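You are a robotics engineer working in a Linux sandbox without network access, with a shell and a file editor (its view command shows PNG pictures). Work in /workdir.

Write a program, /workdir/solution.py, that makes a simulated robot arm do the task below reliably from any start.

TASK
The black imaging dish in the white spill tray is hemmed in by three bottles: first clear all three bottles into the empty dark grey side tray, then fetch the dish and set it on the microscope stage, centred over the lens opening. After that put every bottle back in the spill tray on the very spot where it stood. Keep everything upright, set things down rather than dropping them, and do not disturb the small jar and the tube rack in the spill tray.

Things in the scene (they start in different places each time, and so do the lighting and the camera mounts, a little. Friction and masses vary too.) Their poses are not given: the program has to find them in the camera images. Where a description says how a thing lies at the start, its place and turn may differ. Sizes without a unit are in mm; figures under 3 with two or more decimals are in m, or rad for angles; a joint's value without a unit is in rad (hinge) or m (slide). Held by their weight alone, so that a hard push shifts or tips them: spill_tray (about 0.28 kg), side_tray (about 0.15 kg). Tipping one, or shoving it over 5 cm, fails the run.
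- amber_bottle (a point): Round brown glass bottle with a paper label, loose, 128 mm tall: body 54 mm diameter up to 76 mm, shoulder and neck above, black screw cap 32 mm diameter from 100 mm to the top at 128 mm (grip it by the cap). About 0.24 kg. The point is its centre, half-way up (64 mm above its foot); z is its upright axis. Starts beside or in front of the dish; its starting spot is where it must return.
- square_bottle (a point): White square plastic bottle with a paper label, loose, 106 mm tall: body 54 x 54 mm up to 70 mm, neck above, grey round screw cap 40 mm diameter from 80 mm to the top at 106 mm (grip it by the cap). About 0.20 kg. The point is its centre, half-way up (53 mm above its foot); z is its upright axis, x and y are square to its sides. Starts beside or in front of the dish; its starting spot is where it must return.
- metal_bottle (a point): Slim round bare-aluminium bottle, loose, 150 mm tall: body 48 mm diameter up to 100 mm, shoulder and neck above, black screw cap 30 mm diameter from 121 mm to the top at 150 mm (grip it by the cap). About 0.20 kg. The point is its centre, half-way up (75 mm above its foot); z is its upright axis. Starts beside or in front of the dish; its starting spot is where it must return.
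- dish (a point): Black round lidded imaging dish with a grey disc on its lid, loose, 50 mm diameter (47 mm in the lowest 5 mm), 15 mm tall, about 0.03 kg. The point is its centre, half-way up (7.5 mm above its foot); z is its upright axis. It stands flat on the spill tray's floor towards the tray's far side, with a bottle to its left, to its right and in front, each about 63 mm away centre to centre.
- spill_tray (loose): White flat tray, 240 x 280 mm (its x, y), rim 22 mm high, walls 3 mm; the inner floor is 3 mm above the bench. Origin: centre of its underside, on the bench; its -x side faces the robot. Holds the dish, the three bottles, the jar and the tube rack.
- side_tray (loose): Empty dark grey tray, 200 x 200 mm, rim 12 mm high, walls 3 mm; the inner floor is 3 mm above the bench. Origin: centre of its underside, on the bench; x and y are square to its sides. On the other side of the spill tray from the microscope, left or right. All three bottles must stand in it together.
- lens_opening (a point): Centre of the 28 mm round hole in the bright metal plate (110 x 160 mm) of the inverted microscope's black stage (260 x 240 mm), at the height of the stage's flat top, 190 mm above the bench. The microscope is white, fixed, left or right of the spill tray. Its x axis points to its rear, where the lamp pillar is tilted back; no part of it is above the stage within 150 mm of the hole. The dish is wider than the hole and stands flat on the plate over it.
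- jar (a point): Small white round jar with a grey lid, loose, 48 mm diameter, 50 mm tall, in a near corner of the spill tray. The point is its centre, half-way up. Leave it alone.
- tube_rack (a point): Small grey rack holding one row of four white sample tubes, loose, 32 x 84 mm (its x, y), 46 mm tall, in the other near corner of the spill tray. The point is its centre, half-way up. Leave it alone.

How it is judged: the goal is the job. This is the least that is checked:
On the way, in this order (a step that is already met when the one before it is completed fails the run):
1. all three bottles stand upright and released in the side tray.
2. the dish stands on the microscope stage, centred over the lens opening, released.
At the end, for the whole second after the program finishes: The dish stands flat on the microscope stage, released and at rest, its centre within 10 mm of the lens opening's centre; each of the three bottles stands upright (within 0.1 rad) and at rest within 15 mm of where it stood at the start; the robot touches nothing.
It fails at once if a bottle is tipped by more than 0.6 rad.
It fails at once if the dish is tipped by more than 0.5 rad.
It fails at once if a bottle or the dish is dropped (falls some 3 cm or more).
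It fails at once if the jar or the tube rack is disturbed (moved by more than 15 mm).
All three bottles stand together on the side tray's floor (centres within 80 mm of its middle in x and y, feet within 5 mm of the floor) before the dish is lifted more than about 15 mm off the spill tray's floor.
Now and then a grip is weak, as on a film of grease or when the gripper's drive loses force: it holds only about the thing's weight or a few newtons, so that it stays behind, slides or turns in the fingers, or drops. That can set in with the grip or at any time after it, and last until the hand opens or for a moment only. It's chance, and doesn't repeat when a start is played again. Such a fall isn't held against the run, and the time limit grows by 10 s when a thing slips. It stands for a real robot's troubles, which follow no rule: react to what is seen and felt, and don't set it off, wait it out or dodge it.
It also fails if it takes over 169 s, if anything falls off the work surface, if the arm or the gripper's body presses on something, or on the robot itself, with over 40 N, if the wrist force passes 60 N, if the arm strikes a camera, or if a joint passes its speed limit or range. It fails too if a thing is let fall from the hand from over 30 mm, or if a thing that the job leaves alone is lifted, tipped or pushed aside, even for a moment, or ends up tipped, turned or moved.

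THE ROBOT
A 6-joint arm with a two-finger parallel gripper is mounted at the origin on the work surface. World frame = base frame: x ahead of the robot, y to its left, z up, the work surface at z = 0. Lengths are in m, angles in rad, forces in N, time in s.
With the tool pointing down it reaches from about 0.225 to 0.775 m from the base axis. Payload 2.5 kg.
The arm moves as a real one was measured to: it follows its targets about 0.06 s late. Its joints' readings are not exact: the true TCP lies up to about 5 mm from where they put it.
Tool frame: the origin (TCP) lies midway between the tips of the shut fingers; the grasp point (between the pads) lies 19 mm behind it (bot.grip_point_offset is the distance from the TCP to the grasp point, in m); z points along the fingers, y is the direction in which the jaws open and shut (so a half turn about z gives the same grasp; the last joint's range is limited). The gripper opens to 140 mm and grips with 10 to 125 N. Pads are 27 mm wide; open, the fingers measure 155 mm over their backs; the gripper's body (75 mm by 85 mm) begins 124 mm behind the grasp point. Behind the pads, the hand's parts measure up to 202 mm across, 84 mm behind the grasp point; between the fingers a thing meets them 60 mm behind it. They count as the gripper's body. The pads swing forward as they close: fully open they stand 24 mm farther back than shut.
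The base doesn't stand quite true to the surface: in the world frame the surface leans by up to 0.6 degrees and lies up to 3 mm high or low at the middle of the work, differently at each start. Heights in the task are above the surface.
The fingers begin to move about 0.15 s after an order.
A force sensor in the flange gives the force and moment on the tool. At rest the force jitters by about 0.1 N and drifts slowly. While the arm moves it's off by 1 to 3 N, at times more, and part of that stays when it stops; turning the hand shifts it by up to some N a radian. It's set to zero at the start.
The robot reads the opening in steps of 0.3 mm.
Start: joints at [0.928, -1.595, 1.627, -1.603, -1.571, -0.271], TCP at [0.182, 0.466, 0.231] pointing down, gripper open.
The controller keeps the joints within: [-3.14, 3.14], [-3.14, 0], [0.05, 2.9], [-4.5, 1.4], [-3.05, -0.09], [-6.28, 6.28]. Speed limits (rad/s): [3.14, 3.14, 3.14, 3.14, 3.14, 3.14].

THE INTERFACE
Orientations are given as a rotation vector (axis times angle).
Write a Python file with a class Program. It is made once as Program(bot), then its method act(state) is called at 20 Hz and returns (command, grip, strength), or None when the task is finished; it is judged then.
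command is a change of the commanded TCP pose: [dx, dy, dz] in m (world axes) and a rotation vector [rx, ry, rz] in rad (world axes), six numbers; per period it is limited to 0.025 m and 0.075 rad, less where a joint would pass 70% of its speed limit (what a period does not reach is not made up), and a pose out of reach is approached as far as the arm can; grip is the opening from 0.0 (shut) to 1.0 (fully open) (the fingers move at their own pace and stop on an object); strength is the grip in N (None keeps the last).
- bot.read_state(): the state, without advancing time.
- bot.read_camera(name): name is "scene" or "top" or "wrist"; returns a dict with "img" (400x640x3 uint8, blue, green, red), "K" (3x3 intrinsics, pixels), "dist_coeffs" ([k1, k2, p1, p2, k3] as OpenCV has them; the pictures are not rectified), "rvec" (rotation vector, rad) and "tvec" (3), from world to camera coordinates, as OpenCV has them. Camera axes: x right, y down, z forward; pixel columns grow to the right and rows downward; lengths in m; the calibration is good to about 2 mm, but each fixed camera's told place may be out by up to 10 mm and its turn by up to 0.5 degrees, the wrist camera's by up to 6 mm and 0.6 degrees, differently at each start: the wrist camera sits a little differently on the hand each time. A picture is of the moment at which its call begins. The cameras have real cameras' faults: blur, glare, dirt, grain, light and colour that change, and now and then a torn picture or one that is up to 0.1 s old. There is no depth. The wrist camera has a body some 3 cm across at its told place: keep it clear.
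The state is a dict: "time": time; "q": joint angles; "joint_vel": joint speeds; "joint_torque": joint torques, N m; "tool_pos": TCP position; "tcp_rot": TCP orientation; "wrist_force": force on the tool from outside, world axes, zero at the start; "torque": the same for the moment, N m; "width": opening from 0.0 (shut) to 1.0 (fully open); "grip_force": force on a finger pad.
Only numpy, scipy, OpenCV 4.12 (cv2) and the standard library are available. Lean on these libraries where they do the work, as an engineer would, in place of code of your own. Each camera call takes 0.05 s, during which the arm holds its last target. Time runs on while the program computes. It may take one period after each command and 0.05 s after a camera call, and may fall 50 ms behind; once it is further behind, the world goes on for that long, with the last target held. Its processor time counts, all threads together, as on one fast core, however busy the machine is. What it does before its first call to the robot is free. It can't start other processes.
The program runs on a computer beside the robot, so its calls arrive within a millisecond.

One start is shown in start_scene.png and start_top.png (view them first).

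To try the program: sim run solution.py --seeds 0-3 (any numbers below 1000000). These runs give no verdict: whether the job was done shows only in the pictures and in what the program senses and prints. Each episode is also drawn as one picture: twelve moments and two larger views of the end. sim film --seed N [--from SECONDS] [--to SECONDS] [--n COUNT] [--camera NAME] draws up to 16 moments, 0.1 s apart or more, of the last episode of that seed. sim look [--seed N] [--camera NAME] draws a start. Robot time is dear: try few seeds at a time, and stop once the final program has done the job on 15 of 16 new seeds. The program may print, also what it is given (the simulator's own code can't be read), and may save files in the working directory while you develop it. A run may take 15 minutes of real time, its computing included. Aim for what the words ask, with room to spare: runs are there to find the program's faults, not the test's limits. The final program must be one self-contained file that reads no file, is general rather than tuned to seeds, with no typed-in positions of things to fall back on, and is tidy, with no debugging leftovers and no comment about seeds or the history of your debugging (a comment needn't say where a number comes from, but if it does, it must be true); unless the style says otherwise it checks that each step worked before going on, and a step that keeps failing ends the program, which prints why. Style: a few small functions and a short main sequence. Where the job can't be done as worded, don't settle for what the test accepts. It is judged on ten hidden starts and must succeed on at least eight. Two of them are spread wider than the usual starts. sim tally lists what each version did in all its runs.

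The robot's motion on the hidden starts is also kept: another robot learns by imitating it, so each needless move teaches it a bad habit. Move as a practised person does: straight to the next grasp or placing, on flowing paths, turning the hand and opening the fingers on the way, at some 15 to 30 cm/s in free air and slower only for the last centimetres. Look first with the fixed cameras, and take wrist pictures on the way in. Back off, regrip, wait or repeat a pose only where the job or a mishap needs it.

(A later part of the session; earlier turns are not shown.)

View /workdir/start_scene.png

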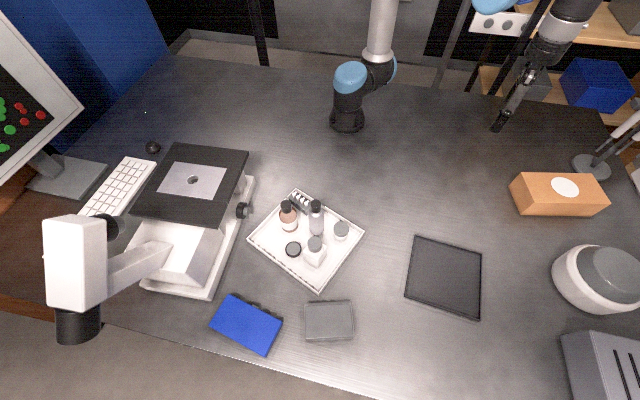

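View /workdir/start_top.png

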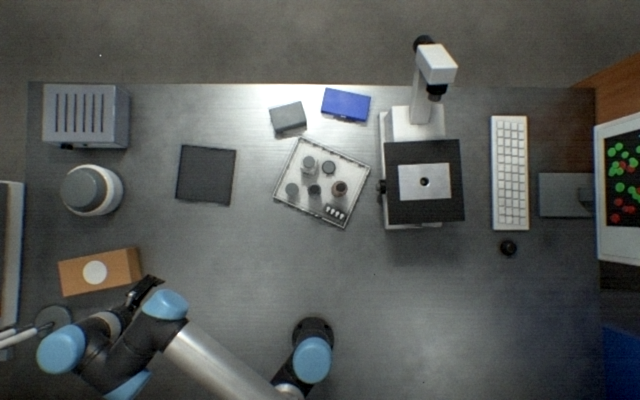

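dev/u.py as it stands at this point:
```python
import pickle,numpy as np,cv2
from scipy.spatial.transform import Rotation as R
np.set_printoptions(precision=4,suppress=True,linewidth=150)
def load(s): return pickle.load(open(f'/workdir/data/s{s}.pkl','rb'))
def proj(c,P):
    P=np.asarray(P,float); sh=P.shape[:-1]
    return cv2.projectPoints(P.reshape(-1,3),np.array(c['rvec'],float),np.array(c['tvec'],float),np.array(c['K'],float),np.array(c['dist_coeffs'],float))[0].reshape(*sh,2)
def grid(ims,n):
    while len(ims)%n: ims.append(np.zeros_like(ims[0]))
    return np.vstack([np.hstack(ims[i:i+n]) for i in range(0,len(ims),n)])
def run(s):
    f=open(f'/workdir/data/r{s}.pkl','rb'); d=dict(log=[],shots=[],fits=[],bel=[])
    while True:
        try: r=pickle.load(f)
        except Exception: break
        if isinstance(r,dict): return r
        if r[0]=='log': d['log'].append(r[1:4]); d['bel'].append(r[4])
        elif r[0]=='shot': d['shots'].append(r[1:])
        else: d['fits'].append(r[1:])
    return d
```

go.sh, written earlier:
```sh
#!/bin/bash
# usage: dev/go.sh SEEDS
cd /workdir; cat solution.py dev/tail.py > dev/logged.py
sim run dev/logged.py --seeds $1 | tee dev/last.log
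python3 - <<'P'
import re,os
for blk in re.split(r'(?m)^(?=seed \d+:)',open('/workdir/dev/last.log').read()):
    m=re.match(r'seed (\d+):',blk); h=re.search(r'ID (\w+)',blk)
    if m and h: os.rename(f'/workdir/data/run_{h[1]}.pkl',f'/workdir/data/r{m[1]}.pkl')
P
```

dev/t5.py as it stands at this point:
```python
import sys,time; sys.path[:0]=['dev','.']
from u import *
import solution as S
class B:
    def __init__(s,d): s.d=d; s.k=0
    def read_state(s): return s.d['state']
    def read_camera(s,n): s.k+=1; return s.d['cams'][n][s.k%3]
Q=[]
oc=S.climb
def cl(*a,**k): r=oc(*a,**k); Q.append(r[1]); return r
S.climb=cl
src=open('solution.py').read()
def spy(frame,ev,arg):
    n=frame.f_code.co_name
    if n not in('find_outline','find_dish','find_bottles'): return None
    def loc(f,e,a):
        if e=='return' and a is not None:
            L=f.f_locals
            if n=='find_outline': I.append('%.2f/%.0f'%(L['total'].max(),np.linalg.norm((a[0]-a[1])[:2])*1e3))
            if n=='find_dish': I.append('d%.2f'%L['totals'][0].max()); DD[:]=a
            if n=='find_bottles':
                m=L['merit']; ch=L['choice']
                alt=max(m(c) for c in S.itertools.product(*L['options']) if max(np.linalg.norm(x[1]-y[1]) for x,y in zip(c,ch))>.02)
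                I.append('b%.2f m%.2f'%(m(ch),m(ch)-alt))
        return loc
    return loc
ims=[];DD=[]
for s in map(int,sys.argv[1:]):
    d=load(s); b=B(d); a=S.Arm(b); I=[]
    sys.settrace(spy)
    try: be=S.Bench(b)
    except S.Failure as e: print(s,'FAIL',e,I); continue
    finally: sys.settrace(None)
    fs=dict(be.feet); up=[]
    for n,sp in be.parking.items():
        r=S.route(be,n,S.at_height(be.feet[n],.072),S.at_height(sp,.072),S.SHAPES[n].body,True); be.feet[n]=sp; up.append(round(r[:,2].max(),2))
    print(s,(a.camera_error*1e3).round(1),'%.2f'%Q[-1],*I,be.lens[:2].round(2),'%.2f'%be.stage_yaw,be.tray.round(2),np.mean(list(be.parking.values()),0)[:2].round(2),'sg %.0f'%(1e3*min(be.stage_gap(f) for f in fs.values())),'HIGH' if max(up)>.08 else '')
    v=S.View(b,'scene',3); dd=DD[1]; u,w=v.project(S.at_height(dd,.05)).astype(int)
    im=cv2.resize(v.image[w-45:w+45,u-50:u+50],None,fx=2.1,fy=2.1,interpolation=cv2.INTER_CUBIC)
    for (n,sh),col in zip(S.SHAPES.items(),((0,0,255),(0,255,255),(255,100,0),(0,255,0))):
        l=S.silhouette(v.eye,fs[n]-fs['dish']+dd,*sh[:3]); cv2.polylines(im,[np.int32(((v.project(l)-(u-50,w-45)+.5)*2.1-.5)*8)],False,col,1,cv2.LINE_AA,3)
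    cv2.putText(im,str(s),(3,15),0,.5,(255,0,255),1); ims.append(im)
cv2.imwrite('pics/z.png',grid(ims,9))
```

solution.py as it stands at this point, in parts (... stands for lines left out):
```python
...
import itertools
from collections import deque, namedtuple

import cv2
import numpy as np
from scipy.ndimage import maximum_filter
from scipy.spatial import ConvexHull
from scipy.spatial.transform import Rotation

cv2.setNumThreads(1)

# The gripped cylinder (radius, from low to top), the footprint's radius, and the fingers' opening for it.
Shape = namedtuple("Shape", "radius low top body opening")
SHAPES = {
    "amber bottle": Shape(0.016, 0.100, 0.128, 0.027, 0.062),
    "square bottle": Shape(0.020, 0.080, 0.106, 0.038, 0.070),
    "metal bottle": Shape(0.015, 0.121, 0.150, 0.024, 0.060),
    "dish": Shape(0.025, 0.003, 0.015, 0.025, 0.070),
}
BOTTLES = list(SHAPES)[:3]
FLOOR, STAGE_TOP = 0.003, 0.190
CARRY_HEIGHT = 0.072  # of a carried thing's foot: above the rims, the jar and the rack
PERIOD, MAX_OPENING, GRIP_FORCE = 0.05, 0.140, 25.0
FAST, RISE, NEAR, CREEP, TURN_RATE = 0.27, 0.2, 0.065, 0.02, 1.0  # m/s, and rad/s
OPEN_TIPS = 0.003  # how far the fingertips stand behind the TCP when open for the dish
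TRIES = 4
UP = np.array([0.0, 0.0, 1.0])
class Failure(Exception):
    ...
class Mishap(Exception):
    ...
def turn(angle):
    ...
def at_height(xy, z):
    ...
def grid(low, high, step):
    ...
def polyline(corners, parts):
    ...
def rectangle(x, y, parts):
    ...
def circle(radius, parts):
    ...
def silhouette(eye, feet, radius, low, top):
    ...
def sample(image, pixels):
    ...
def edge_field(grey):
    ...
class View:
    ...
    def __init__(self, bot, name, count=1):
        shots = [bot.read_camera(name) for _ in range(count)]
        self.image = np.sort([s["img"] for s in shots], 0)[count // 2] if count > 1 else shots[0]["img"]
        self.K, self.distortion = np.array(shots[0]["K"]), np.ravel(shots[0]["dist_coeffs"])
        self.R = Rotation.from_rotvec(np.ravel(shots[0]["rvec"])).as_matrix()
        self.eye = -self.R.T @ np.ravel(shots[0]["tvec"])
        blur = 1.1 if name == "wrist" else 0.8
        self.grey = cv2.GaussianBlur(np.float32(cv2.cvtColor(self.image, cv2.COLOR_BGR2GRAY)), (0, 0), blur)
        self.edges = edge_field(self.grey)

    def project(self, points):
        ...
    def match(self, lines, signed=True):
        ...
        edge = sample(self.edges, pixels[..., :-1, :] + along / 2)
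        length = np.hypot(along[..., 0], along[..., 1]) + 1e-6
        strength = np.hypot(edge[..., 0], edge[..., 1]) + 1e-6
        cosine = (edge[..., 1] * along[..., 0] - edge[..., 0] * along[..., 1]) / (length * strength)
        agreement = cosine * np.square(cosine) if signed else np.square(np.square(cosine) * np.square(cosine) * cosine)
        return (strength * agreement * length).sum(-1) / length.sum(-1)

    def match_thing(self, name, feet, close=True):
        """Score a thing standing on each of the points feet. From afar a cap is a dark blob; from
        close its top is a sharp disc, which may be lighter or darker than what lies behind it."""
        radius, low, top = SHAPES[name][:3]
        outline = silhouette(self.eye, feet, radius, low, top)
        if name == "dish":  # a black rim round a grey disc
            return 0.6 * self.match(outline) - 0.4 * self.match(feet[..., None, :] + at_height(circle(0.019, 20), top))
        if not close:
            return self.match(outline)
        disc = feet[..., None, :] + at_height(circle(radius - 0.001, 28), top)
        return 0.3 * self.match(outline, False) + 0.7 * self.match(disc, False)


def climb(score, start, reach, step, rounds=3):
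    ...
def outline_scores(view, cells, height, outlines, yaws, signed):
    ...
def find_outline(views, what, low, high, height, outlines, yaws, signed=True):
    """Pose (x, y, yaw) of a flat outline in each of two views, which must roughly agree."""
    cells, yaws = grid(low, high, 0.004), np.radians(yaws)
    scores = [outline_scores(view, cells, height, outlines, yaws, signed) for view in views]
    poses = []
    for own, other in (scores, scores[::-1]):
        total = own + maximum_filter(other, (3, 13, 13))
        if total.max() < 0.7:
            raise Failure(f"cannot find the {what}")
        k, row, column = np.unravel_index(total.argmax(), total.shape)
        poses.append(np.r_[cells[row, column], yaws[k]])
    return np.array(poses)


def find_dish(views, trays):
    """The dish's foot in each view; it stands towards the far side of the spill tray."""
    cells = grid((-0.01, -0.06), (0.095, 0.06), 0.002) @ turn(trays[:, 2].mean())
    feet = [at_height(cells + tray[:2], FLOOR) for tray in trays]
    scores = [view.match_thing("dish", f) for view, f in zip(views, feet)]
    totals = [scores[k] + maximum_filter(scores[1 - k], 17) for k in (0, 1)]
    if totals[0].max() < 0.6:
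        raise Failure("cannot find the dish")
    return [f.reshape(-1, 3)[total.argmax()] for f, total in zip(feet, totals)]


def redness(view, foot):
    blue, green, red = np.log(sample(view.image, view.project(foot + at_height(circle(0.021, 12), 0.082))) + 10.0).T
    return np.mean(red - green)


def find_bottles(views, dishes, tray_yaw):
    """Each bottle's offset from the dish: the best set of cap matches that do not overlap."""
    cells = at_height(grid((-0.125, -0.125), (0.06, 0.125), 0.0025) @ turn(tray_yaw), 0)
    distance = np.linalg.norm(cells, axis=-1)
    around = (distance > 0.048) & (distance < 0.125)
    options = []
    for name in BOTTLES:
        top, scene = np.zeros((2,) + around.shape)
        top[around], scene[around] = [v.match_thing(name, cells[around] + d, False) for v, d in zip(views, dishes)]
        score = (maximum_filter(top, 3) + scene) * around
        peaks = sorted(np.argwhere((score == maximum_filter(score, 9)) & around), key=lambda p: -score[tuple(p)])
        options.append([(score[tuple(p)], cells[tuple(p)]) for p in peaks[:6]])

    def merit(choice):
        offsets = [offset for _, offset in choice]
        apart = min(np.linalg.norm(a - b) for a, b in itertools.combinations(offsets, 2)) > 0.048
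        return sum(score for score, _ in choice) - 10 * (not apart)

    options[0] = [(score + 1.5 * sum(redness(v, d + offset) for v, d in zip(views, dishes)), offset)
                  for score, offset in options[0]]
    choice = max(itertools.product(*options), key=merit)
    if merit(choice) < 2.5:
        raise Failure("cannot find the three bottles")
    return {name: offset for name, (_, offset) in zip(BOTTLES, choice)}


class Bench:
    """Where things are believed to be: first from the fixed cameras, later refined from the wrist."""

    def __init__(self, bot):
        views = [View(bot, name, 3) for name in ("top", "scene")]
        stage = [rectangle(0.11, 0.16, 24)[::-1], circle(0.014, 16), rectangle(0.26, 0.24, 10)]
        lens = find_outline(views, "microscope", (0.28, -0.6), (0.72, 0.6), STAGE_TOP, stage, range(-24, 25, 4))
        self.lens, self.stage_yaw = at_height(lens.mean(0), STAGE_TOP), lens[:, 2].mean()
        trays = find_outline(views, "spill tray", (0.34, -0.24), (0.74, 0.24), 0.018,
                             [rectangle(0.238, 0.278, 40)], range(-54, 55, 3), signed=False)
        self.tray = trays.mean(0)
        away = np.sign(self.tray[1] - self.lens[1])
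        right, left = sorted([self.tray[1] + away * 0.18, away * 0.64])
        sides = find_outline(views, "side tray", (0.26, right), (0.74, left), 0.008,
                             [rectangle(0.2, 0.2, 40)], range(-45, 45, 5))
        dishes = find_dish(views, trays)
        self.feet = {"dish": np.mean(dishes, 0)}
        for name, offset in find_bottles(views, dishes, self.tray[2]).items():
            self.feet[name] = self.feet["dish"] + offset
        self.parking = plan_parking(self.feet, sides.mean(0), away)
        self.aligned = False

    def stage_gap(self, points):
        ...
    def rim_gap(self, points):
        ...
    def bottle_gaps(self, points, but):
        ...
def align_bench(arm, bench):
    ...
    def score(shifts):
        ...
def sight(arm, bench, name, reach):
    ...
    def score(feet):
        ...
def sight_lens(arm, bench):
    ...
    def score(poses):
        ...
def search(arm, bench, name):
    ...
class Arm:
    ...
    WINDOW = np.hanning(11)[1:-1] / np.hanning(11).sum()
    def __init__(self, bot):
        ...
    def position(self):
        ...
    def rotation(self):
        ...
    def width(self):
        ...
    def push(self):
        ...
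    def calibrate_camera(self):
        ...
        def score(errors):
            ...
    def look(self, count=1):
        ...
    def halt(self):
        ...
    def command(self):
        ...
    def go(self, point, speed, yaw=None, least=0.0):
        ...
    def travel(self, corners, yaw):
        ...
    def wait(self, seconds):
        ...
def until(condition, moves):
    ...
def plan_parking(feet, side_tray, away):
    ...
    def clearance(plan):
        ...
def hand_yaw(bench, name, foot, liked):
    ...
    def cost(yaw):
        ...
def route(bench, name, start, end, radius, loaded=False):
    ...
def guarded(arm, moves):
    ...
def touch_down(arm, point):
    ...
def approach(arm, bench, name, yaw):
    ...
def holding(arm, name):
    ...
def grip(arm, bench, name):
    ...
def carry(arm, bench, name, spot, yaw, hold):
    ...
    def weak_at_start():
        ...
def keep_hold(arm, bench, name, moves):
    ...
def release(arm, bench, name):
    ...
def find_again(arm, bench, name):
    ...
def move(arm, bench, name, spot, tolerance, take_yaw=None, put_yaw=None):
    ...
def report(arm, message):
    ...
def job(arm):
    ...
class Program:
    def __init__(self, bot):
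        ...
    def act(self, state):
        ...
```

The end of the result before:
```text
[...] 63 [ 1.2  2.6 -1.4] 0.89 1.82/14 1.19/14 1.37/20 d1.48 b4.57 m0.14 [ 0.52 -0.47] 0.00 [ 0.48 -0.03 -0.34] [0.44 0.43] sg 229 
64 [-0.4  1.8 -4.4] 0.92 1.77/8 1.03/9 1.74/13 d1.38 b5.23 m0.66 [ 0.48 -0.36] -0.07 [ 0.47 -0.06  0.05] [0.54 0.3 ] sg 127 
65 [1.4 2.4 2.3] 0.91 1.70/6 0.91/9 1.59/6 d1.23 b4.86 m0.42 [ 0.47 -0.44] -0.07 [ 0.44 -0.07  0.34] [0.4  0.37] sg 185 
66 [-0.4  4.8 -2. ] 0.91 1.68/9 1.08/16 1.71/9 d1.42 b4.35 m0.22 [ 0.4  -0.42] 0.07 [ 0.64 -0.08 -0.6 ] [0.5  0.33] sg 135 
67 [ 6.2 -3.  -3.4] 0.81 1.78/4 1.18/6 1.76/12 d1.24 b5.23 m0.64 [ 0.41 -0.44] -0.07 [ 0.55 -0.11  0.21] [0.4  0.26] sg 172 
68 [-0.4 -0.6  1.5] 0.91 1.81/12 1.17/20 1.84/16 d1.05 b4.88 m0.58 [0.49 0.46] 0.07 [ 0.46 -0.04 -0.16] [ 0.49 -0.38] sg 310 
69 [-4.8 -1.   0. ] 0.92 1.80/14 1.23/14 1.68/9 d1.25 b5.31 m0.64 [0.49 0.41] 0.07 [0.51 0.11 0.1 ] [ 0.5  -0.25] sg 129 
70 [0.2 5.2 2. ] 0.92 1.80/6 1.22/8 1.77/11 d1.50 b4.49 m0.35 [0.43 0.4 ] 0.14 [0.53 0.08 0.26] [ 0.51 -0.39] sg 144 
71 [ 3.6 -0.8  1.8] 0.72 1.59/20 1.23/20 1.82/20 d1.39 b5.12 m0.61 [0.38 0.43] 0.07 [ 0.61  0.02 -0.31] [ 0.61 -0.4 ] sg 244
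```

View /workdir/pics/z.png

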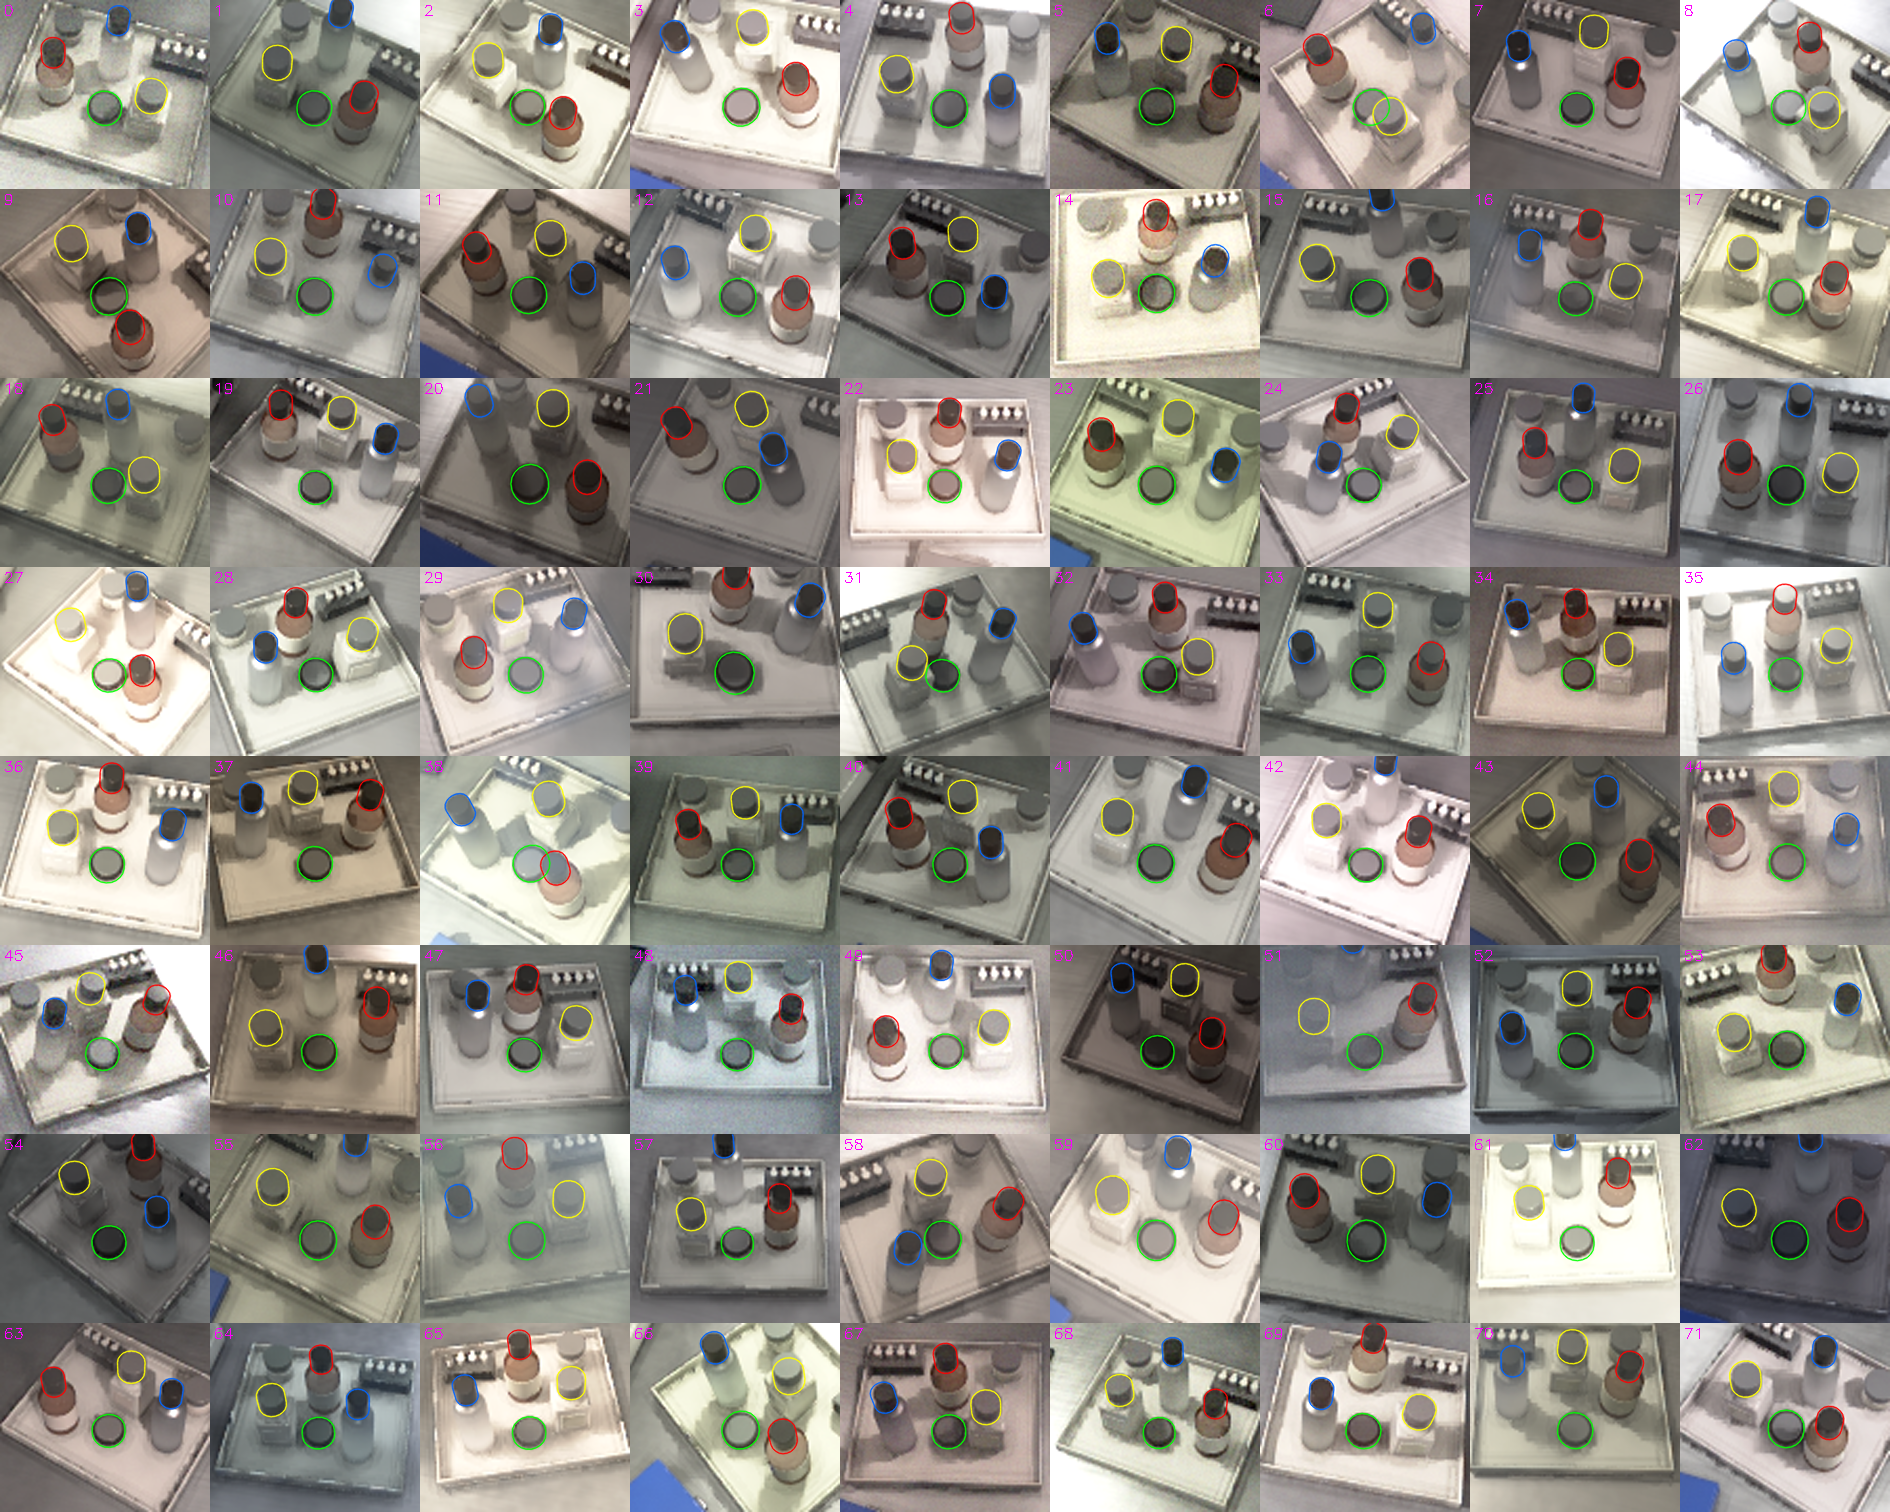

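```bash
cd /workdir; python3 - <<'E'
s=open('solution.py').read()
a=s.index('def find_dish');b=s.index('class Bench:')
s=s[:a]+'''def redness(view, foot):
    """How brown the shoulder of a bottle standing on foot looks."""
    blue, green, red = np.log(sample(view.image, view.project(foot + at_height(circle(0.021, 12), 0.082))) + 10.0).T
    return np.mean(red - green)


def find_things(views, trays):
    """Feet of the bottles and the dish: the best set of matches, in both views, that do not overlap."""
    step = 0.0025
    cells = grid((-0.105, -0.125), (0.105, 0.125), step)
    axes = turn(trays[:, 2].mean())
    feet = [at_height(cells @ axes + tray[:2], FLOOR) for tray in trays]
    top, scene = [np.array([view.match_thing(name, f, close=False) for name in SHAPES]) for view, f in zip(views, feet)]
    top = (top + maximum_filter(top, (1, 3, 3))) / 2
    top[-1, (cells[..., 0] < -0.02) | (abs(cells[..., 1]) > 0.07)] = -1  # the dish is towards the far side
    shift = max(itertools.product(range(-8, 9), repeat=2), key=lambda s: (top + np.roll(scene, s, (1, 2))).max((1, 2)).sum())
    feet[1] = np.roll(feet[1], shift, (0, 1))
    options = []
    for name, score in zip(SHAPES, top + np.roll(scene, shift, (1, 2))):
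        peaks = sorted(zip(*np.nonzero(score == maximum_filter(score, 9))), key=lambda p: -score[p])[:4]
        brown = 2.0 * (name == "amber bottle")
        options.append([(score[p] + brown * sum(redness(v, f[p]) for v, f in zip(views, feet)), (feet[0][p] + feet[1][p]) / 2)
                        for p in peaks])

    def merit(choice):
        scores, spots = zip(*choice)
        return sum(scores) - 10 * (pdist(spots).min() < 0.046)

    choice = max(itertools.product(*options), key=merit)
    if merit(choice) < 3:
        raise Failure("cannot find the dish and the three bottles")
    return {name: spot for name, (_, spot) in zip(SHAPES, choice)}


'''+s[b:]
a=s.index('        dishes = find_dish');b=s.index('        self.parking')
s=s[:a]+"        self.feet = find_things(views, trays)\n"+s[b:]
s=s.replace("from scipy.spatial.transform","from scipy.spatial.distance import pdist\nfrom scipy.spatial.transform")
s=s.replace("range(-54, 55, 3)","range(-72, 73, 3)").replace("range(-24, 25, 4)","range(-20, 21, 4)").replace("total.max() < 0.7","total.max() < 0.6").replace("(3, 13, 13)","(3, 15, 15)")
open('solution.py','w').write(s)
t=open('dev/t5.py').read()
t=t.replace("'find_dish','find_bottles'","'find_things'").replace("if n=='find_bottles':","if n=='find_things':\n                DD[:]=[0,a['dish']+(L['feet'][1][40,40]-L['feet'][0][40,40])/2]; I.append(str(L['shift']))")
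t=t.replace("    v=S.View(b,'scene',3)","    np.save(f'data/feet{s}.npy',np.array(list(fs.values())))\n    v=S.View(b,'scene',3)")
open('dev/t5.py','w').write(t)
E
python3 dev/t5.py $(seq 0 71) | sed -E 's/\[[^]]*\]//g' | awk '{printf "%s | ", $0; if (NR%2==0) print ""}'
```

View /workdir/pics/z.png

```text
0  0.89 1.39/16 0.90/14 1.69/4 (6, 0) b5.93 m0.76  -0.14   sg 140  | 1  0.92 1.83/22 1.01/14 1.60/20 (8, -6) b6.02 m0.54  0.14   sg 195  | 
2  0.86 1.59/13 1.23/16 1.67/13 (-4, -1) b6.71 m0.66  -0.10   sg 246  | 3  0.88 1.81/16 1.25/20 1.73/11 (-3, 6) b6.43 m0.69  0.00   sg 100  | 
4  0.90 1.76/9 1.17/6 1.26/22 (0, 0) b6.44 m0.62  -0.14   sg 284  | 5  0.88 1.79/13 1.16/9 1.37/8 (4, 0) b5.83 m0.43  -0.07   sg 199  | 
6  0.92 1.70/0 0.98/0 1.47/8 (-1, -1) b6.25 m0.83  0.00   sg 261  | 7  0.91 1.79/13 1.24/16 1.62/9 (4, 3) b6.62 m0.32  -0.07   sg 158  | 
8  0.92 1.79/16 1.20/9 1.54/14 (-6, -4) b5.67 m0.31  0.07   sg 271  | 9  0.90 1.78/8 1.08/11 1.58/12 (4, -1) b5.84 m0.32  0.07   sg 180  | 
10  0.93 1.60/6 1.15/6 1.58/9 (-3, -1) b6.45 m0.34  -0.10   sg 117  | 11  0.90 1.74/20 1.23/13 1.65/13 (-3, -4) b5.82 m0.34  -0.14   sg 281  | 
12  0.94 1.78/9 0.85/13 1.79/17 (-1, 0) b6.25 m0.38  -0.07   sg 98  | 13  0.91 1.82/9 1.08/6 1.72/14 (2, 4) b6.48 m0.38  -0.07   sg 134  | 
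14  0.91 1.72/4 1.27/9 1.74/0 (1, 5) b6.35 m0.71  0.14   sg 311  | 15  0.93 1.78/9 1.17/6 1.75/8 (1, -1) b6.39 m0.82  -0.14   sg 354  | 
16  0.92 1.70/26 1.08/17 1.76/20 (0, -2) b6.63 m0.58  -0.07   sg 150  | 17  0.88 1.45/13 1.07/20 1.62/20 (-3, 1) b6.57 m0.95  0.00   sg 108  | 
18  0.84 1.78/9 1.04/9 1.77/8 (3, 0) b5.65 m0.70  -0.14   sg 97  | 19  0.91 1.74/9 1.06/26 1.71/13 (-4, 0) b6.14 m0.95  -0.14   sg 107  | 
20  0.93 1.64/9 1.23/14 1.74/6 (-5, -3) b6.10 m0.69  -0.03   sg 195  | 21  0.85 1.54/14 1.19/12 1.35/14 (-1, 4) b6.62 m0.76  -0.14   sg 330  | 
22  0.91 1.83/9 1.10/20 1.80/4 (0, 6) b6.95 m0.84  0.07   sg 104  | 23  0.92 1.76/11 1.14/14 1.64/13 (2, 7) b6.44 m0.71  -0.14   sg 198  | 
24  0.89 1.83/12 1.16/24 1.71/11 (-1, 7) b6.50 m0.52  0.00   sg 360  | 25  0.92 1.74/13 1.24/27 1.60/4 (-5, 6) b6.48 m0.84  -0.03   sg 145  | 
26  0.93 1.79/13 1.27/16 1.76/22 (1, 0) b5.97 m0.66  0.07   sg 210  | 27  0.92 1.80/20 1.07/16 1.78/8 (-4, 7) b6.91 m0.78  -0.07   sg 156  | 
28  0.91 1.81/4 1.17/16 1.62/4 (-4, 4) b6.67 m0.57  -0.14   sg 258  | 29  0.81 1.69/16 1.05/30 1.68/9 (1, 8) b6.07 m0.64  -0.07   sg 132  | 
30  0.94 1.74/25 1.25/20 1.64/14 (-5, 1) b6.19 m0.99  0.00   sg 131  | 31  0.87 1.74/6 1.18/20 1.71/18 (-2, 0) b5.70 m0.08  0.00   sg 369  | 
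32  0.91 1.80/18 1.20/20 1.50/18 (-1, 0) b6.36 m0.84  -0.07   sg 110  | 33  0.94 1.75/4 1.16/0 1.73/6 (0, 2) b5.60 m0.05  -0.07   sg 223  | 
34  0.85 1.77/6 1.28/13 1.41/11 (-3, 3) b6.88 m0.37  0.07   sg 223  | 35  0.88 1.77/8 1.02/14 1.55/13 (0, -4) b5.73 m0.57  0.14   sg 315  | 
36  0.86 1.77/9 1.18/23 1.72/12 (0, 7) b6.77 m1.01  0.00   sg 105  | 37  0.87 1.74/8 1.33/0 1.45/12 (0, -2) b6.56 m0.78  0.07   sg 302  | 
38  0.91 1.74/14 1.07/14 1.43/23 (3, 1) b5.49 m0.47  0.07   sg 388  | 39  0.91 1.67/9 1.09/20 1.70/11 (-4, 6) b5.53 m0.54  -0.07   sg 131  | 
40  0.88 1.78/17 1.25/32 1.55/26 (5, 0) b5.95 m0.59  -0.14   sg 110  | 41  0.92 1.78/0 0.98/14 1.44/9 (-3, 4) b6.50 m0.68  0.07   sg 166  | 
42  0.89 1.77/9 1.19/9 1.54/4 (0, 4) b6.76 m0.94  0.07   sg 182  | 43  0.93 1.61/0 1.18/6 1.35/6 (3, -1) b6.04 m0.83  0.14   sg 169  | 
44  0.82 1.75/6 1.14/12 1.67/4 (0, 5) b6.09 m0.66  0.14   sg 136  | 45  0.91 1.66/20 1.18/25 1.54/17 (0, -3) b5.44 m0.00  0.07   sg 128  | 
46  0.88 1.74/9 1.19/4 1.38/8 (-2, 1) b6.72 m0.52  0.03   sg 213  | 47  0.84 1.68/16 1.09/18 1.76/12 (6, 8) b6.49 m1.42  -0.10   sg 146  | 
48  0.89 1.72/0 1.18/22 1.71/4 (6, 4) b6.48 m0.44  0.07   sg 218  | 49  0.84 1.72/6 1.10/16 1.61/6 (4, 1) b6.66 m0.97  0.03   sg 186  | 
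50  0.92 1.83/13 1.21/16 1.72/18 (0, -2) b6.27 m0.85  0.14   sg 138  | 51  0.88 1.77/8 1.07/8 1.57/14 (0, 2) b6.33 m0.14  -0.07   sg 301  | 
52  0.93 1.67/20 1.09/4 1.72/16 (-4, 0) b6.04 m0.66  -0.14   sg 229  | 53  0.94 1.62/27 1.11/28 1.68/24 (-2, 4) b6.48 m0.86  0.14   sg 202  | 
54  0.91 1.72/12 0.98/6 1.64/6 (0, 6) b6.81 m0.78  0.00   sg 141  | 55  0.94 1.75/20 0.92/23 1.60/11 (8, -2) b6.49 m0.62  -0.07   sg 325  | 
56  0.94 1.69/13 0.96/29 1.45/16 (5, 6) b6.03 m0.50  0.07   sg 160  | 57  0.91 1.68/6 0.98/29 1.67/9 (5, -7) b6.64 m1.00  -0.07   sg 218  | 
58  0.91 1.75/13 1.11/8 1.59/6 (-5, 0) b6.27 m0.23  -0.07   sg 345  | 59  0.89 1.73/12 1.24/0 1.55/8 (0, 3) b6.21 m0.74  -0.03   sg 287  | 
60  0.90 1.68/9 1.29/14 1.70/6 (-7, 0) b5.69 m0.85  0.14   sg 267  | 61  0.93 1.79/8 0.95/25 1.66/8 (-1, 8) b6.35 m0.75  0.07   sg 134  | 
62  0.91 1.78/20 1.06/18 1.71/20 (2, -1) b6.27 m0.77  -0.07   sg 196  | 63  0.89 1.82/14 1.19/14 1.37/20 (-2, 2) b6.10 m0.45  0.00   sg 228  | 
64  0.92 1.77/8 1.03/9 1.74/13 (0, -1) b6.67 m0.69  -0.07   sg 127  | 65  0.91 1.70/6 0.91/9 1.59/6 (-5, 2) b6.01 m0.40  -0.07   sg 187  | 
66  0.91 1.68/9 1.08/16 1.71/9 (-3, -7) b5.78 m0.18  0.07   sg 135  | 67  0.81 1.78/4 1.18/6 1.76/12 (2, 1) b6.61 m0.84  -0.07   sg 173  | 
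68  0.91 1.81/12 1.17/20 1.84/16 (-5, 2) b5.87 m0.64  0.07   sg 307  | 69  0.92 1.80/14 1.23/14 1.68/9 (-4, -2) b6.57 m0.80  0.07   sg 126  | 
70  0.92 1.80/6 1.22/8 1.77/11 (0, 1) b5.86 m0.24  0.14   sg 142  | 71  0.72 1.59/20 1.23/20 1.82/20 (1, 1) b6.47 m0.70  0.07   sg 245  |
```

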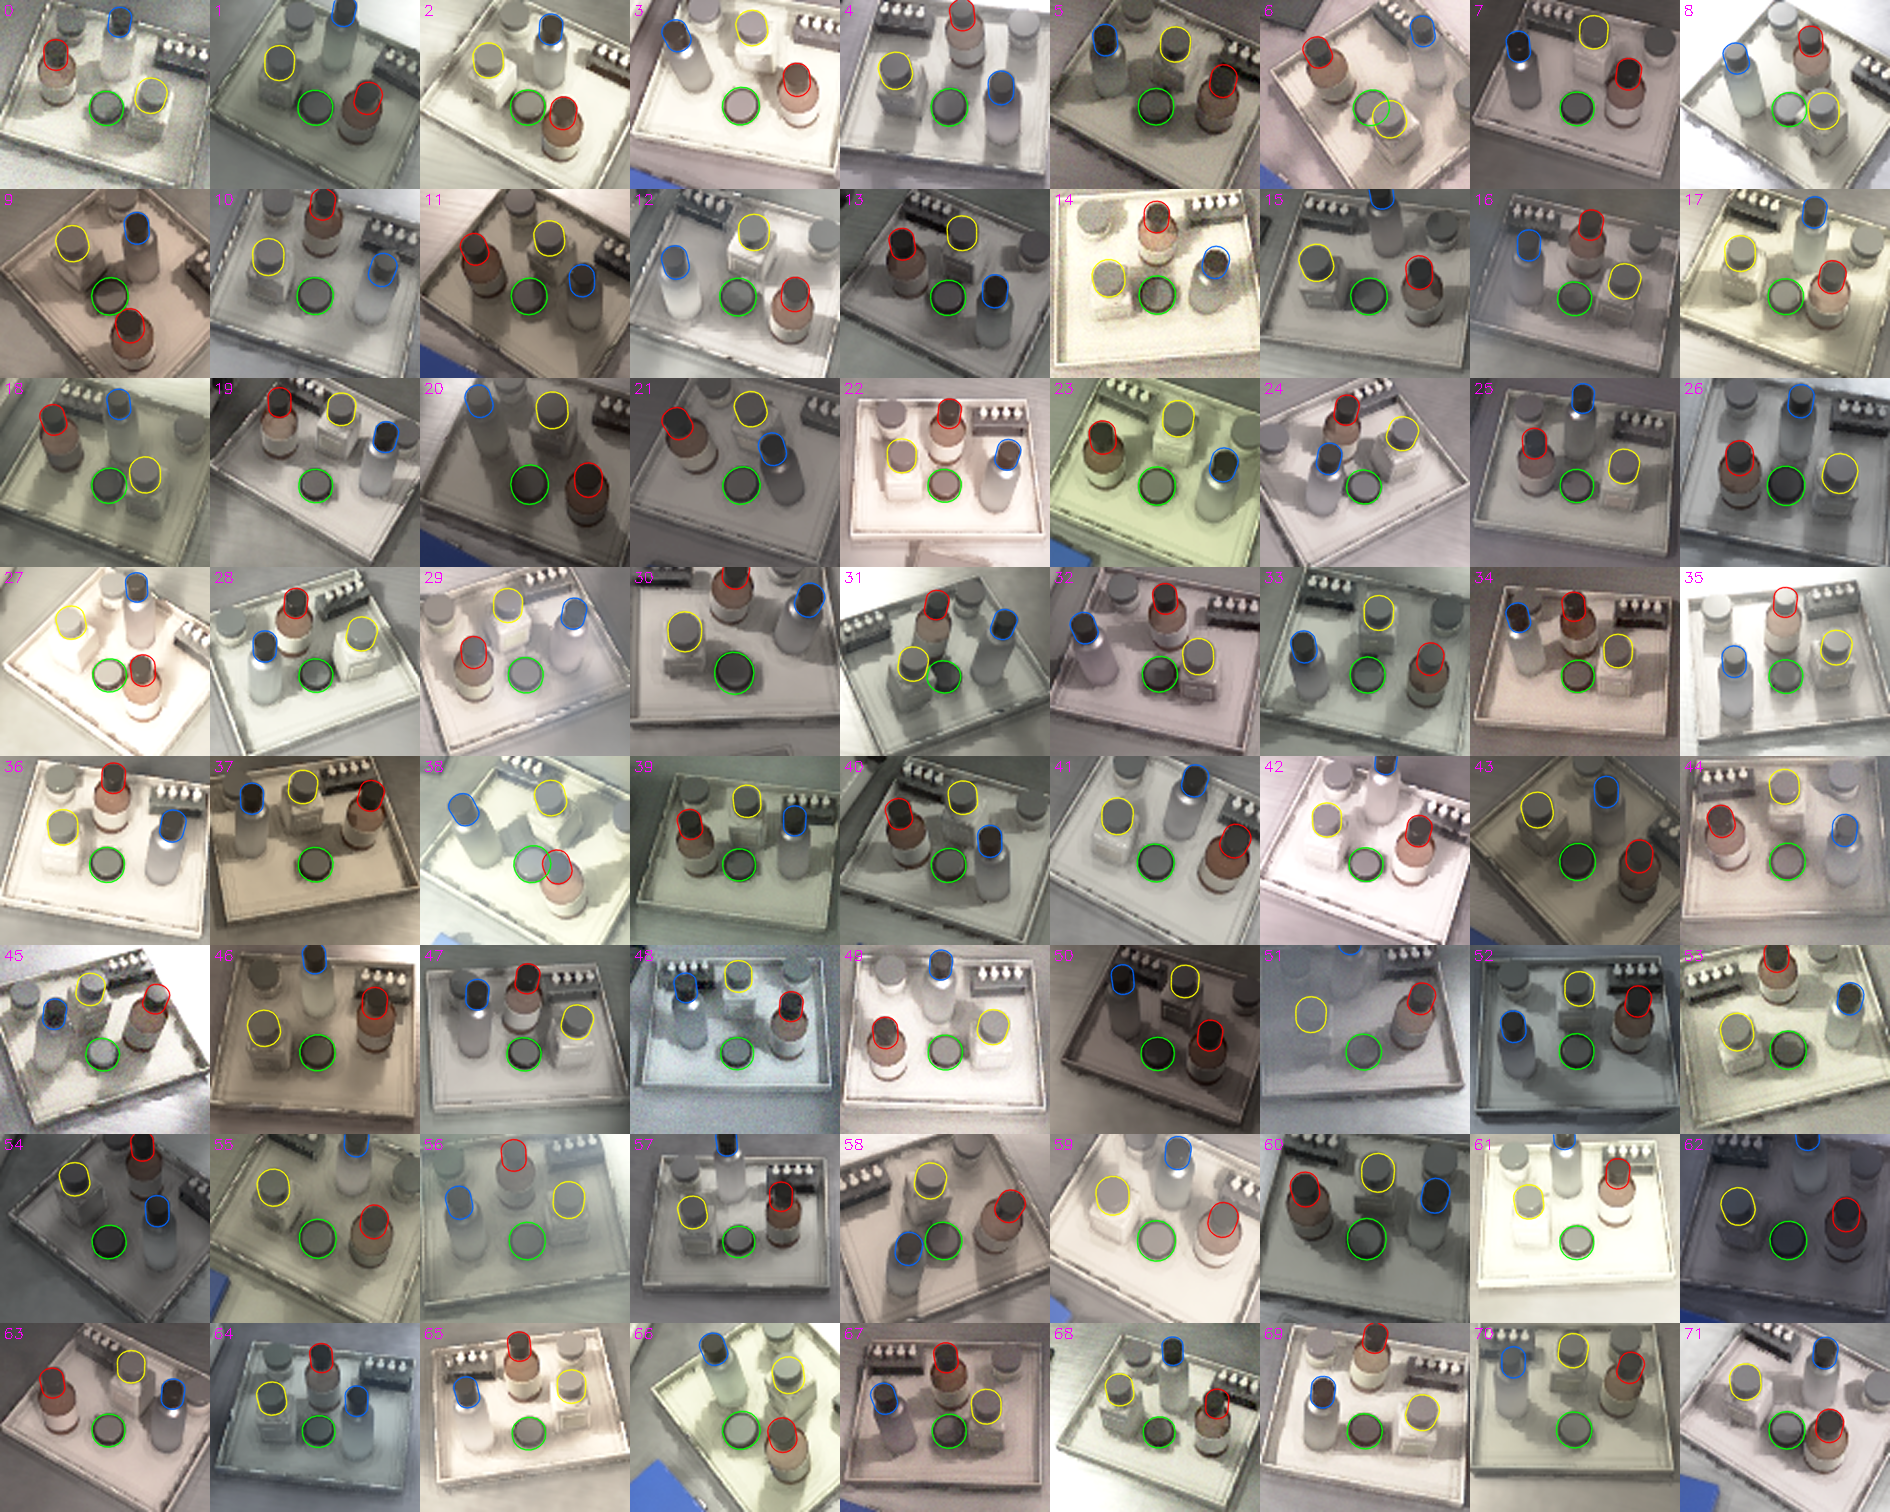

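```bash
cd /workdir; cat > dev/t12.py <<'E'
import sys,time,itertools,os; sys.path[:0]=['dev','.']
from u import *
import solution as S
from solution import *
class B:
    def __init__(s,d): s.d=d; s.k=0
    def read_camera(s,n): s.k+=1; return s.d['cams'][n][s.k%3]
def prep(s):
    b=B(load(s)); views=[View(b,n,3) for n in ('top','scene')]; R_=[]
    of=S.find_outline
    def fo(*a,**k): r=of(*a,**k); R_.append(r); return r
    S.find_outline=fo; S.Bench(b); S.find_outline=of
    lens,trays,sides=R_; off=np.mean([(r[1]-r[0])[:2] for r in (lens,sides)],0); tray=trays.mean(0)
    cells=S.grid((-0.11,-0.13),(0.11,0.13),.0025)
    feet=[at_height(cells@turn(tray[2])+tray[:2]+k*off,FLOOR) for k in(-.5,.5)]
    M={}
    for i,(v,f) in enumerate(zip(views,feet)):
        M[i,'sil']=np.array([v.match_thing(n,f,False) for n in SHAPES]); M[i,'close']=np.array([v.match_thing(n,f,True) for n in SHAPES])
    return s,[(v.image,v.K,v.distortion,v.R,v.eye) for v in views],cells,feet,M
if not os.path.exists('data/maps.pkl'):
    import multiprocessing as mp
    pickle.dump(mp.Pool(4).map(prep,range(72)),open('data/maps.pkl','wb'))
D=pickle.load(open('data/maps.pkl','rb'))
def test(wt,ws,prior,brown=2,verbose=False):
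    out=[];sh=[]
    for s,vs,cells,feet,M in D:
        views=[]
        for t in vs: v=View.__new__(View); v.image,v.K,v.distortion,v.R,v.eye=t; views.append(v)
        feet=list(feet)
        top=M[0,'sil']*(1-wt)+wt*M[0,'close']; scene=M[1,'sil']*(1-ws)+ws*M[1,'close']
        top=(top+maximum_filter(top,(1,3,3)))/2
        top[-1,(cells[...,0]<-.02)|(abs(cells[...,1])>.07)]=-1
        if prior: top[:,(cells[...,0]<-.05)&(abs(cells[...,1])>.055)]-=.4
        shift=max(itertools.product(range(-6,7),repeat=2),key=lambda s:(top+np.roll(scene,s,(1,2))).max((1,2)).sum()); sh.append(shift)
        feet[1]=np.roll(feet[1],shift,(0,1)); options=[]
        for name,score in zip(SHAPES,top+np.roll(scene,shift,(1,2))):
            peaks=sorted(zip(*np.nonzero(score==maximum_filter(score,9))),key=lambda p:-score[p])[:4]
            options.append([(score[p]+brown*(name[0]=='a')*sum(redness(v,f[p]) for v,f in zip(views,feet)),(feet[0][p]+feet[1][p])/2,cells[p]) for p in peaks])
        truth=np.load(f'data/feet{s}.npy')
        def merit(c):
            sp=np.array([x[1] for x in c]); return sum(x[0] for x in c)-10*(pdist(sp).min()<.046)-prior*10*np.maximum(np.linalg.norm(sp-sp[-1],axis=1)-.105,0).sum()
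        C=[(merit(c),np.linalg.norm(np.array([x[1] for x in c])-truth,axis=1),c) for c in itertools.product(*options)]
        good=max([c for c in C if c[1].max()<.012] or [(0,)],key=lambda c:c[0]); bad=max((c for c in C if c[1].max()>=.012),key=lambda c:c[0])
        out.append((round(good[0]-bad[0],2),s))
        if verbose and out[-1][0]<.3: print(s,out[-1][0],[(n[:3],round(e*1e3),(x[2]*1e3).round()) for n,e,x in zip(SHAPES,bad[1],bad[2]) if e>.012])
    print(wt,ws,prior,brown,[(float(a),b) for a,b in sorted(out)[:7]],'med',np.median([o[0] for o in out]),np.abs(sh).max(0))
test(0,0,0,verbose=True)
test(0,0,1,verbose=True)
for wt,ws in((0,.5),(.5,.5),(.5,0),(.3,.7),(1,1)): test(wt,ws,1)
T=np.array([[((np.load(f'data/feet{s}.npy')[k]-(feet[0][44,44]+feet[1][44,44])/2)[:2]@np.linalg.inv(np.array([feet[0][0,1]-feet[0][0,0],feet[0][1,0]-feet[0][0,0]])[:,:2]/.0025))+cells[44,44] for k in range(4)] for s,vs,cells,feet,M in D])
b=T[:,:3].reshape(-1,2); print('dish',T[:,3].min(0),T[:,3].max(0),'dist',np.percentile(np.linalg.norm(T[:,:3]-T[:,3:],axis=2),[0,50,100]))
sd=b[abs(b[:,1])>.04]; fr=b[abs(b[:,1])<=.04]; print(sd.min(0),sd.max(0),fr.min(0),fr.max(0))
E
python3 dev/t12.py
```

```text
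31 0.07 [('squ', 158, array([-47.,  78.]))]
33 0.09 [('squ', 104, array([-75.,  85.]))]
45 -0.02 [('squ', 96, array([-72., -90.]))]
58 0.29 [('squ', 108, array([-85.,  85.]))]
66 0.18 [('squ', 103, array([-80., -82.]))]
70 0.21 [('squ', 90, array([-65.,  80.]))]
0 0 0 2 [(-0.02, 45), (0.07, 31), (0.09, 33), (0.18, 66), (0.21, 70), (0.29, 58), (0.3, 8)] med 0.675 [3 4]
31 0.08 [('squ', 158, array([-47.,  78.]))]
66 0.21 [('squ', 29, array([-7., 25.]))]
0 0 1 2 [(0.08, 31), (0.21, 66), (0.3, 8), (0.31, 70), (0.41, 10), (0.41, 65), (0.42, 38)] med 0.77 [3 4]
0 0.5 1 2 [(0.25, 65), (0.27, 70), (0.28, 8), (0.28, 66), (0.29, 38), (0.33, 31), (0.34, 52)] med 0.73 [3 4]
0.5 0.5 1 2 [(0.29, 8), (0.3, 31), (0.31, 38), (0.31, 70), (0.37, 65), (0.42, 10), (0.46, 35)] med 0.795 [3 4]
0.5 0 1 2 [(-5.33, 63), (-4.91, 51), (0.14, 31), (0.23, 8), (0.32, 35), (0.32, 70), (0.41, 10)] med 0.77 [2 4]
0.3 0.7 1 2 [(0.28, 38), (0.29, 66), (0.3, 52), (0.3, 65), (0.35, 11), (0.36, 8), (0.37, 31)] med 0.72 [3 4]
1 1 1 2 [(0.08, 38), (0.1, 7), (0.12, 70), (0.18, 31), (0.18, 52), (0.2, 24), (0.26, 63)] med 0.55 [3 4]
dish [ 0.0275 -0.0137] [0.0662 0.015 ] dist [0.0575 0.0713 0.1118]
[-0.0037 -0.0875] [0.0737 0.095 ] [-0.0662 -0.0225] [-0.0162  0.0238]
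```

```bash
cd /workdir; python3 - <<'E'
s=open('solution.py').read()
s=s.replace('''    def match_thing(self, name, feet, close=True):''','''    def match_thing(self, name, feet):''')
s=s.replace('''        if not close:
            return self.match(outline)
        disc = feet[..., None, :] + at_height(circle(radius - 0.001, 28), top)
        return 0.3 * self.match(outline, False) + 0.7 * self.match(disc, False)
''','''        disc = self.match(feet[..., None, :] + at_height(circle(radius - 0.001, 24), top), signed=False)
        if self.close:
            return 0.3 * self.match(outline, signed=False) + 0.7 * disc
        return 0.6 * self.match(outline) + 0.4 * disc
''')
s=s.replace('''        blur = 1.1 if name == "wrist" else 0.8
''','''        self.close = name == "wrist"
        blur = 1.1 if self.close else 0.8
''')
a=s.index('def find_things');b=s.index('    feet[1] = np.roll')
s=s[:a]+'''def find_things(views, tray, disparity):
    """Feet of the bottles and the dish: the best set of matches, in both views, that do not overlap.
    disparity is roughly how far the second view misplaces things against the first."""
    cells = grid((-0.1, -0.125), (0.105, 0.125), 0.0025)
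    x, y = cells[..., 0], abs(cells[..., 1])
    feet = [at_height(cells @ turn(tray[2]) + tray[:2] + share * disparity, FLOOR) for share in (-0.5, 0.5)]
    top, scene = [np.array([view.match_thing(name, f) for name in SHAPES]) for view, f in zip(views, feet)]
    top = (top + maximum_filter(top, (1, 3, 3))) / 2
    top[:, (x < -0.04) & (y > 0.055)] -= 0.5  # the near corners hold the jar and the rack
    top[-1, (x < -0.02) | (y > 0.07)] -= 1  # the dish stands towards the far side
    shift = max(itertools.product(range(-6, 7), repeat=2),
                key=lambda cells_by: (top + np.roll(scene, cells_by, (1, 2))).max((1, 2)).sum())
'''+s[b:]
s=s.replace("[:4]\n        brown","[:5]\n        brown").replace("return sum(scores) - 10 * (pdist(spots).min() < 0.046)","""strayed = np.maximum(np.linalg.norm(spots - spots[-1], axis=1) - 0.115, 0).sum()
        return sum(scores) - 10 * strayed - 10 * (pdist(spots).min() < 0.046)""")
s=s.replace("find_things(views, trays)","find_things(views, self.tray, (lens[1] - lens[0] + sides[1] - sides[0])[:2] / 2)")
s=s.replace('''        trays = find_outline(views, "spill tray", (0.34, -0.24), (0.74, 0.24), 0.018,
                             [rectangle(0.238, 0.278, 40)], range(-72, 73, 3), signed=False)
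        self.tray = trays.mean(0)
''','''        self.tray = find_outline(views, "spill tray", (0.34, -0.24), (0.74, 0.24), 0.018,
                                 [rectangle(0.238, 0.278, 40)], range(-72, 73, 3), signed=False).mean(0)
''')
open('solution.py','w').write(s)
t=open('dev/t5.py').read()
t=t.replace("    np.save(f'data/feet{s}.npy',np.array(list(fs.values())))\n","    print('DIFF',s,round(1e3*np.linalg.norm(np.load(f'data/feet{s}.npy')-np.array(list(fs.values())),axis=1).max()))\n")
open('dev/t5.py','w').write(t)
t=open('dev/ev.py').read().replace(",f,False)",",f)"); open('dev/ev.py','w').write(t)
E
python3 dev/t5.py $(seq 0 71) > dev/t5.log; grep -o ' m[-0-9.]* ' dev/t5.log | sort | head -6 | xargs;  grep DIFF dev/t5.log | sort -k3 -n | tail -3; grep -c FAIL dev/t5.log
dev/go.sh 2,4,5,10 || true
```

```text
m0.20 m0.22 m0.24 m0.29 m0.30 m0.33
DIFF 45 6
DIFF 8 7
DIFF 66 8
0
seed 2: ran (59.68 s, 1.07 s of it while the program computed)
  peaks (forces smoothed over 0.04 s; joint_speed as a share of its limit): {'wrist_N': 18.65, 'joint_speed': 0.22}
  printed:
    ID 0ff154
seed 4: ran (53.91 s, 1.06 s of it while the program computed)
  peaks (forces smoothed over 0.04 s; joint_speed as a share of its limit): {'wrist_N': 16.95, 'joint_speed': 0.22}
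  printed:
    ID d925f0
seed 5: ran (65.87 s, 0.52 s of it while the program computed)
  peaks (forces smoothed over 0.04 s; joint_speed as a share of its limit): {'wrist_N': 21.43, 'joint_speed': 0.19}
  printed:
    ID 09f89a
    28.2 s: the grip on the dish is weak; setting it down to grip it again
    32.2 s: the grip on the dish is weak; setting it down to grip it again
seed 10: ran (58.78 s, 0.53 s of it while the program computed)
  peaks (forces smoothed over 0.04 s; joint_speed as a share of its limit): {'wrist_N': 27.3, 'joint_speed': 0.25}
  printed:
    ID bbf42f
seed 2 drawn, picture: /workdir/pics/film_89_2.png
seed 4 drawn, picture: /workdir/pics/film_89_4.png
seed 5 drawn, picture: /workdir/pics/film_89_5.png
seed 10 drawn, picture: /workdir/pics/film_89_10.png
4 run
```

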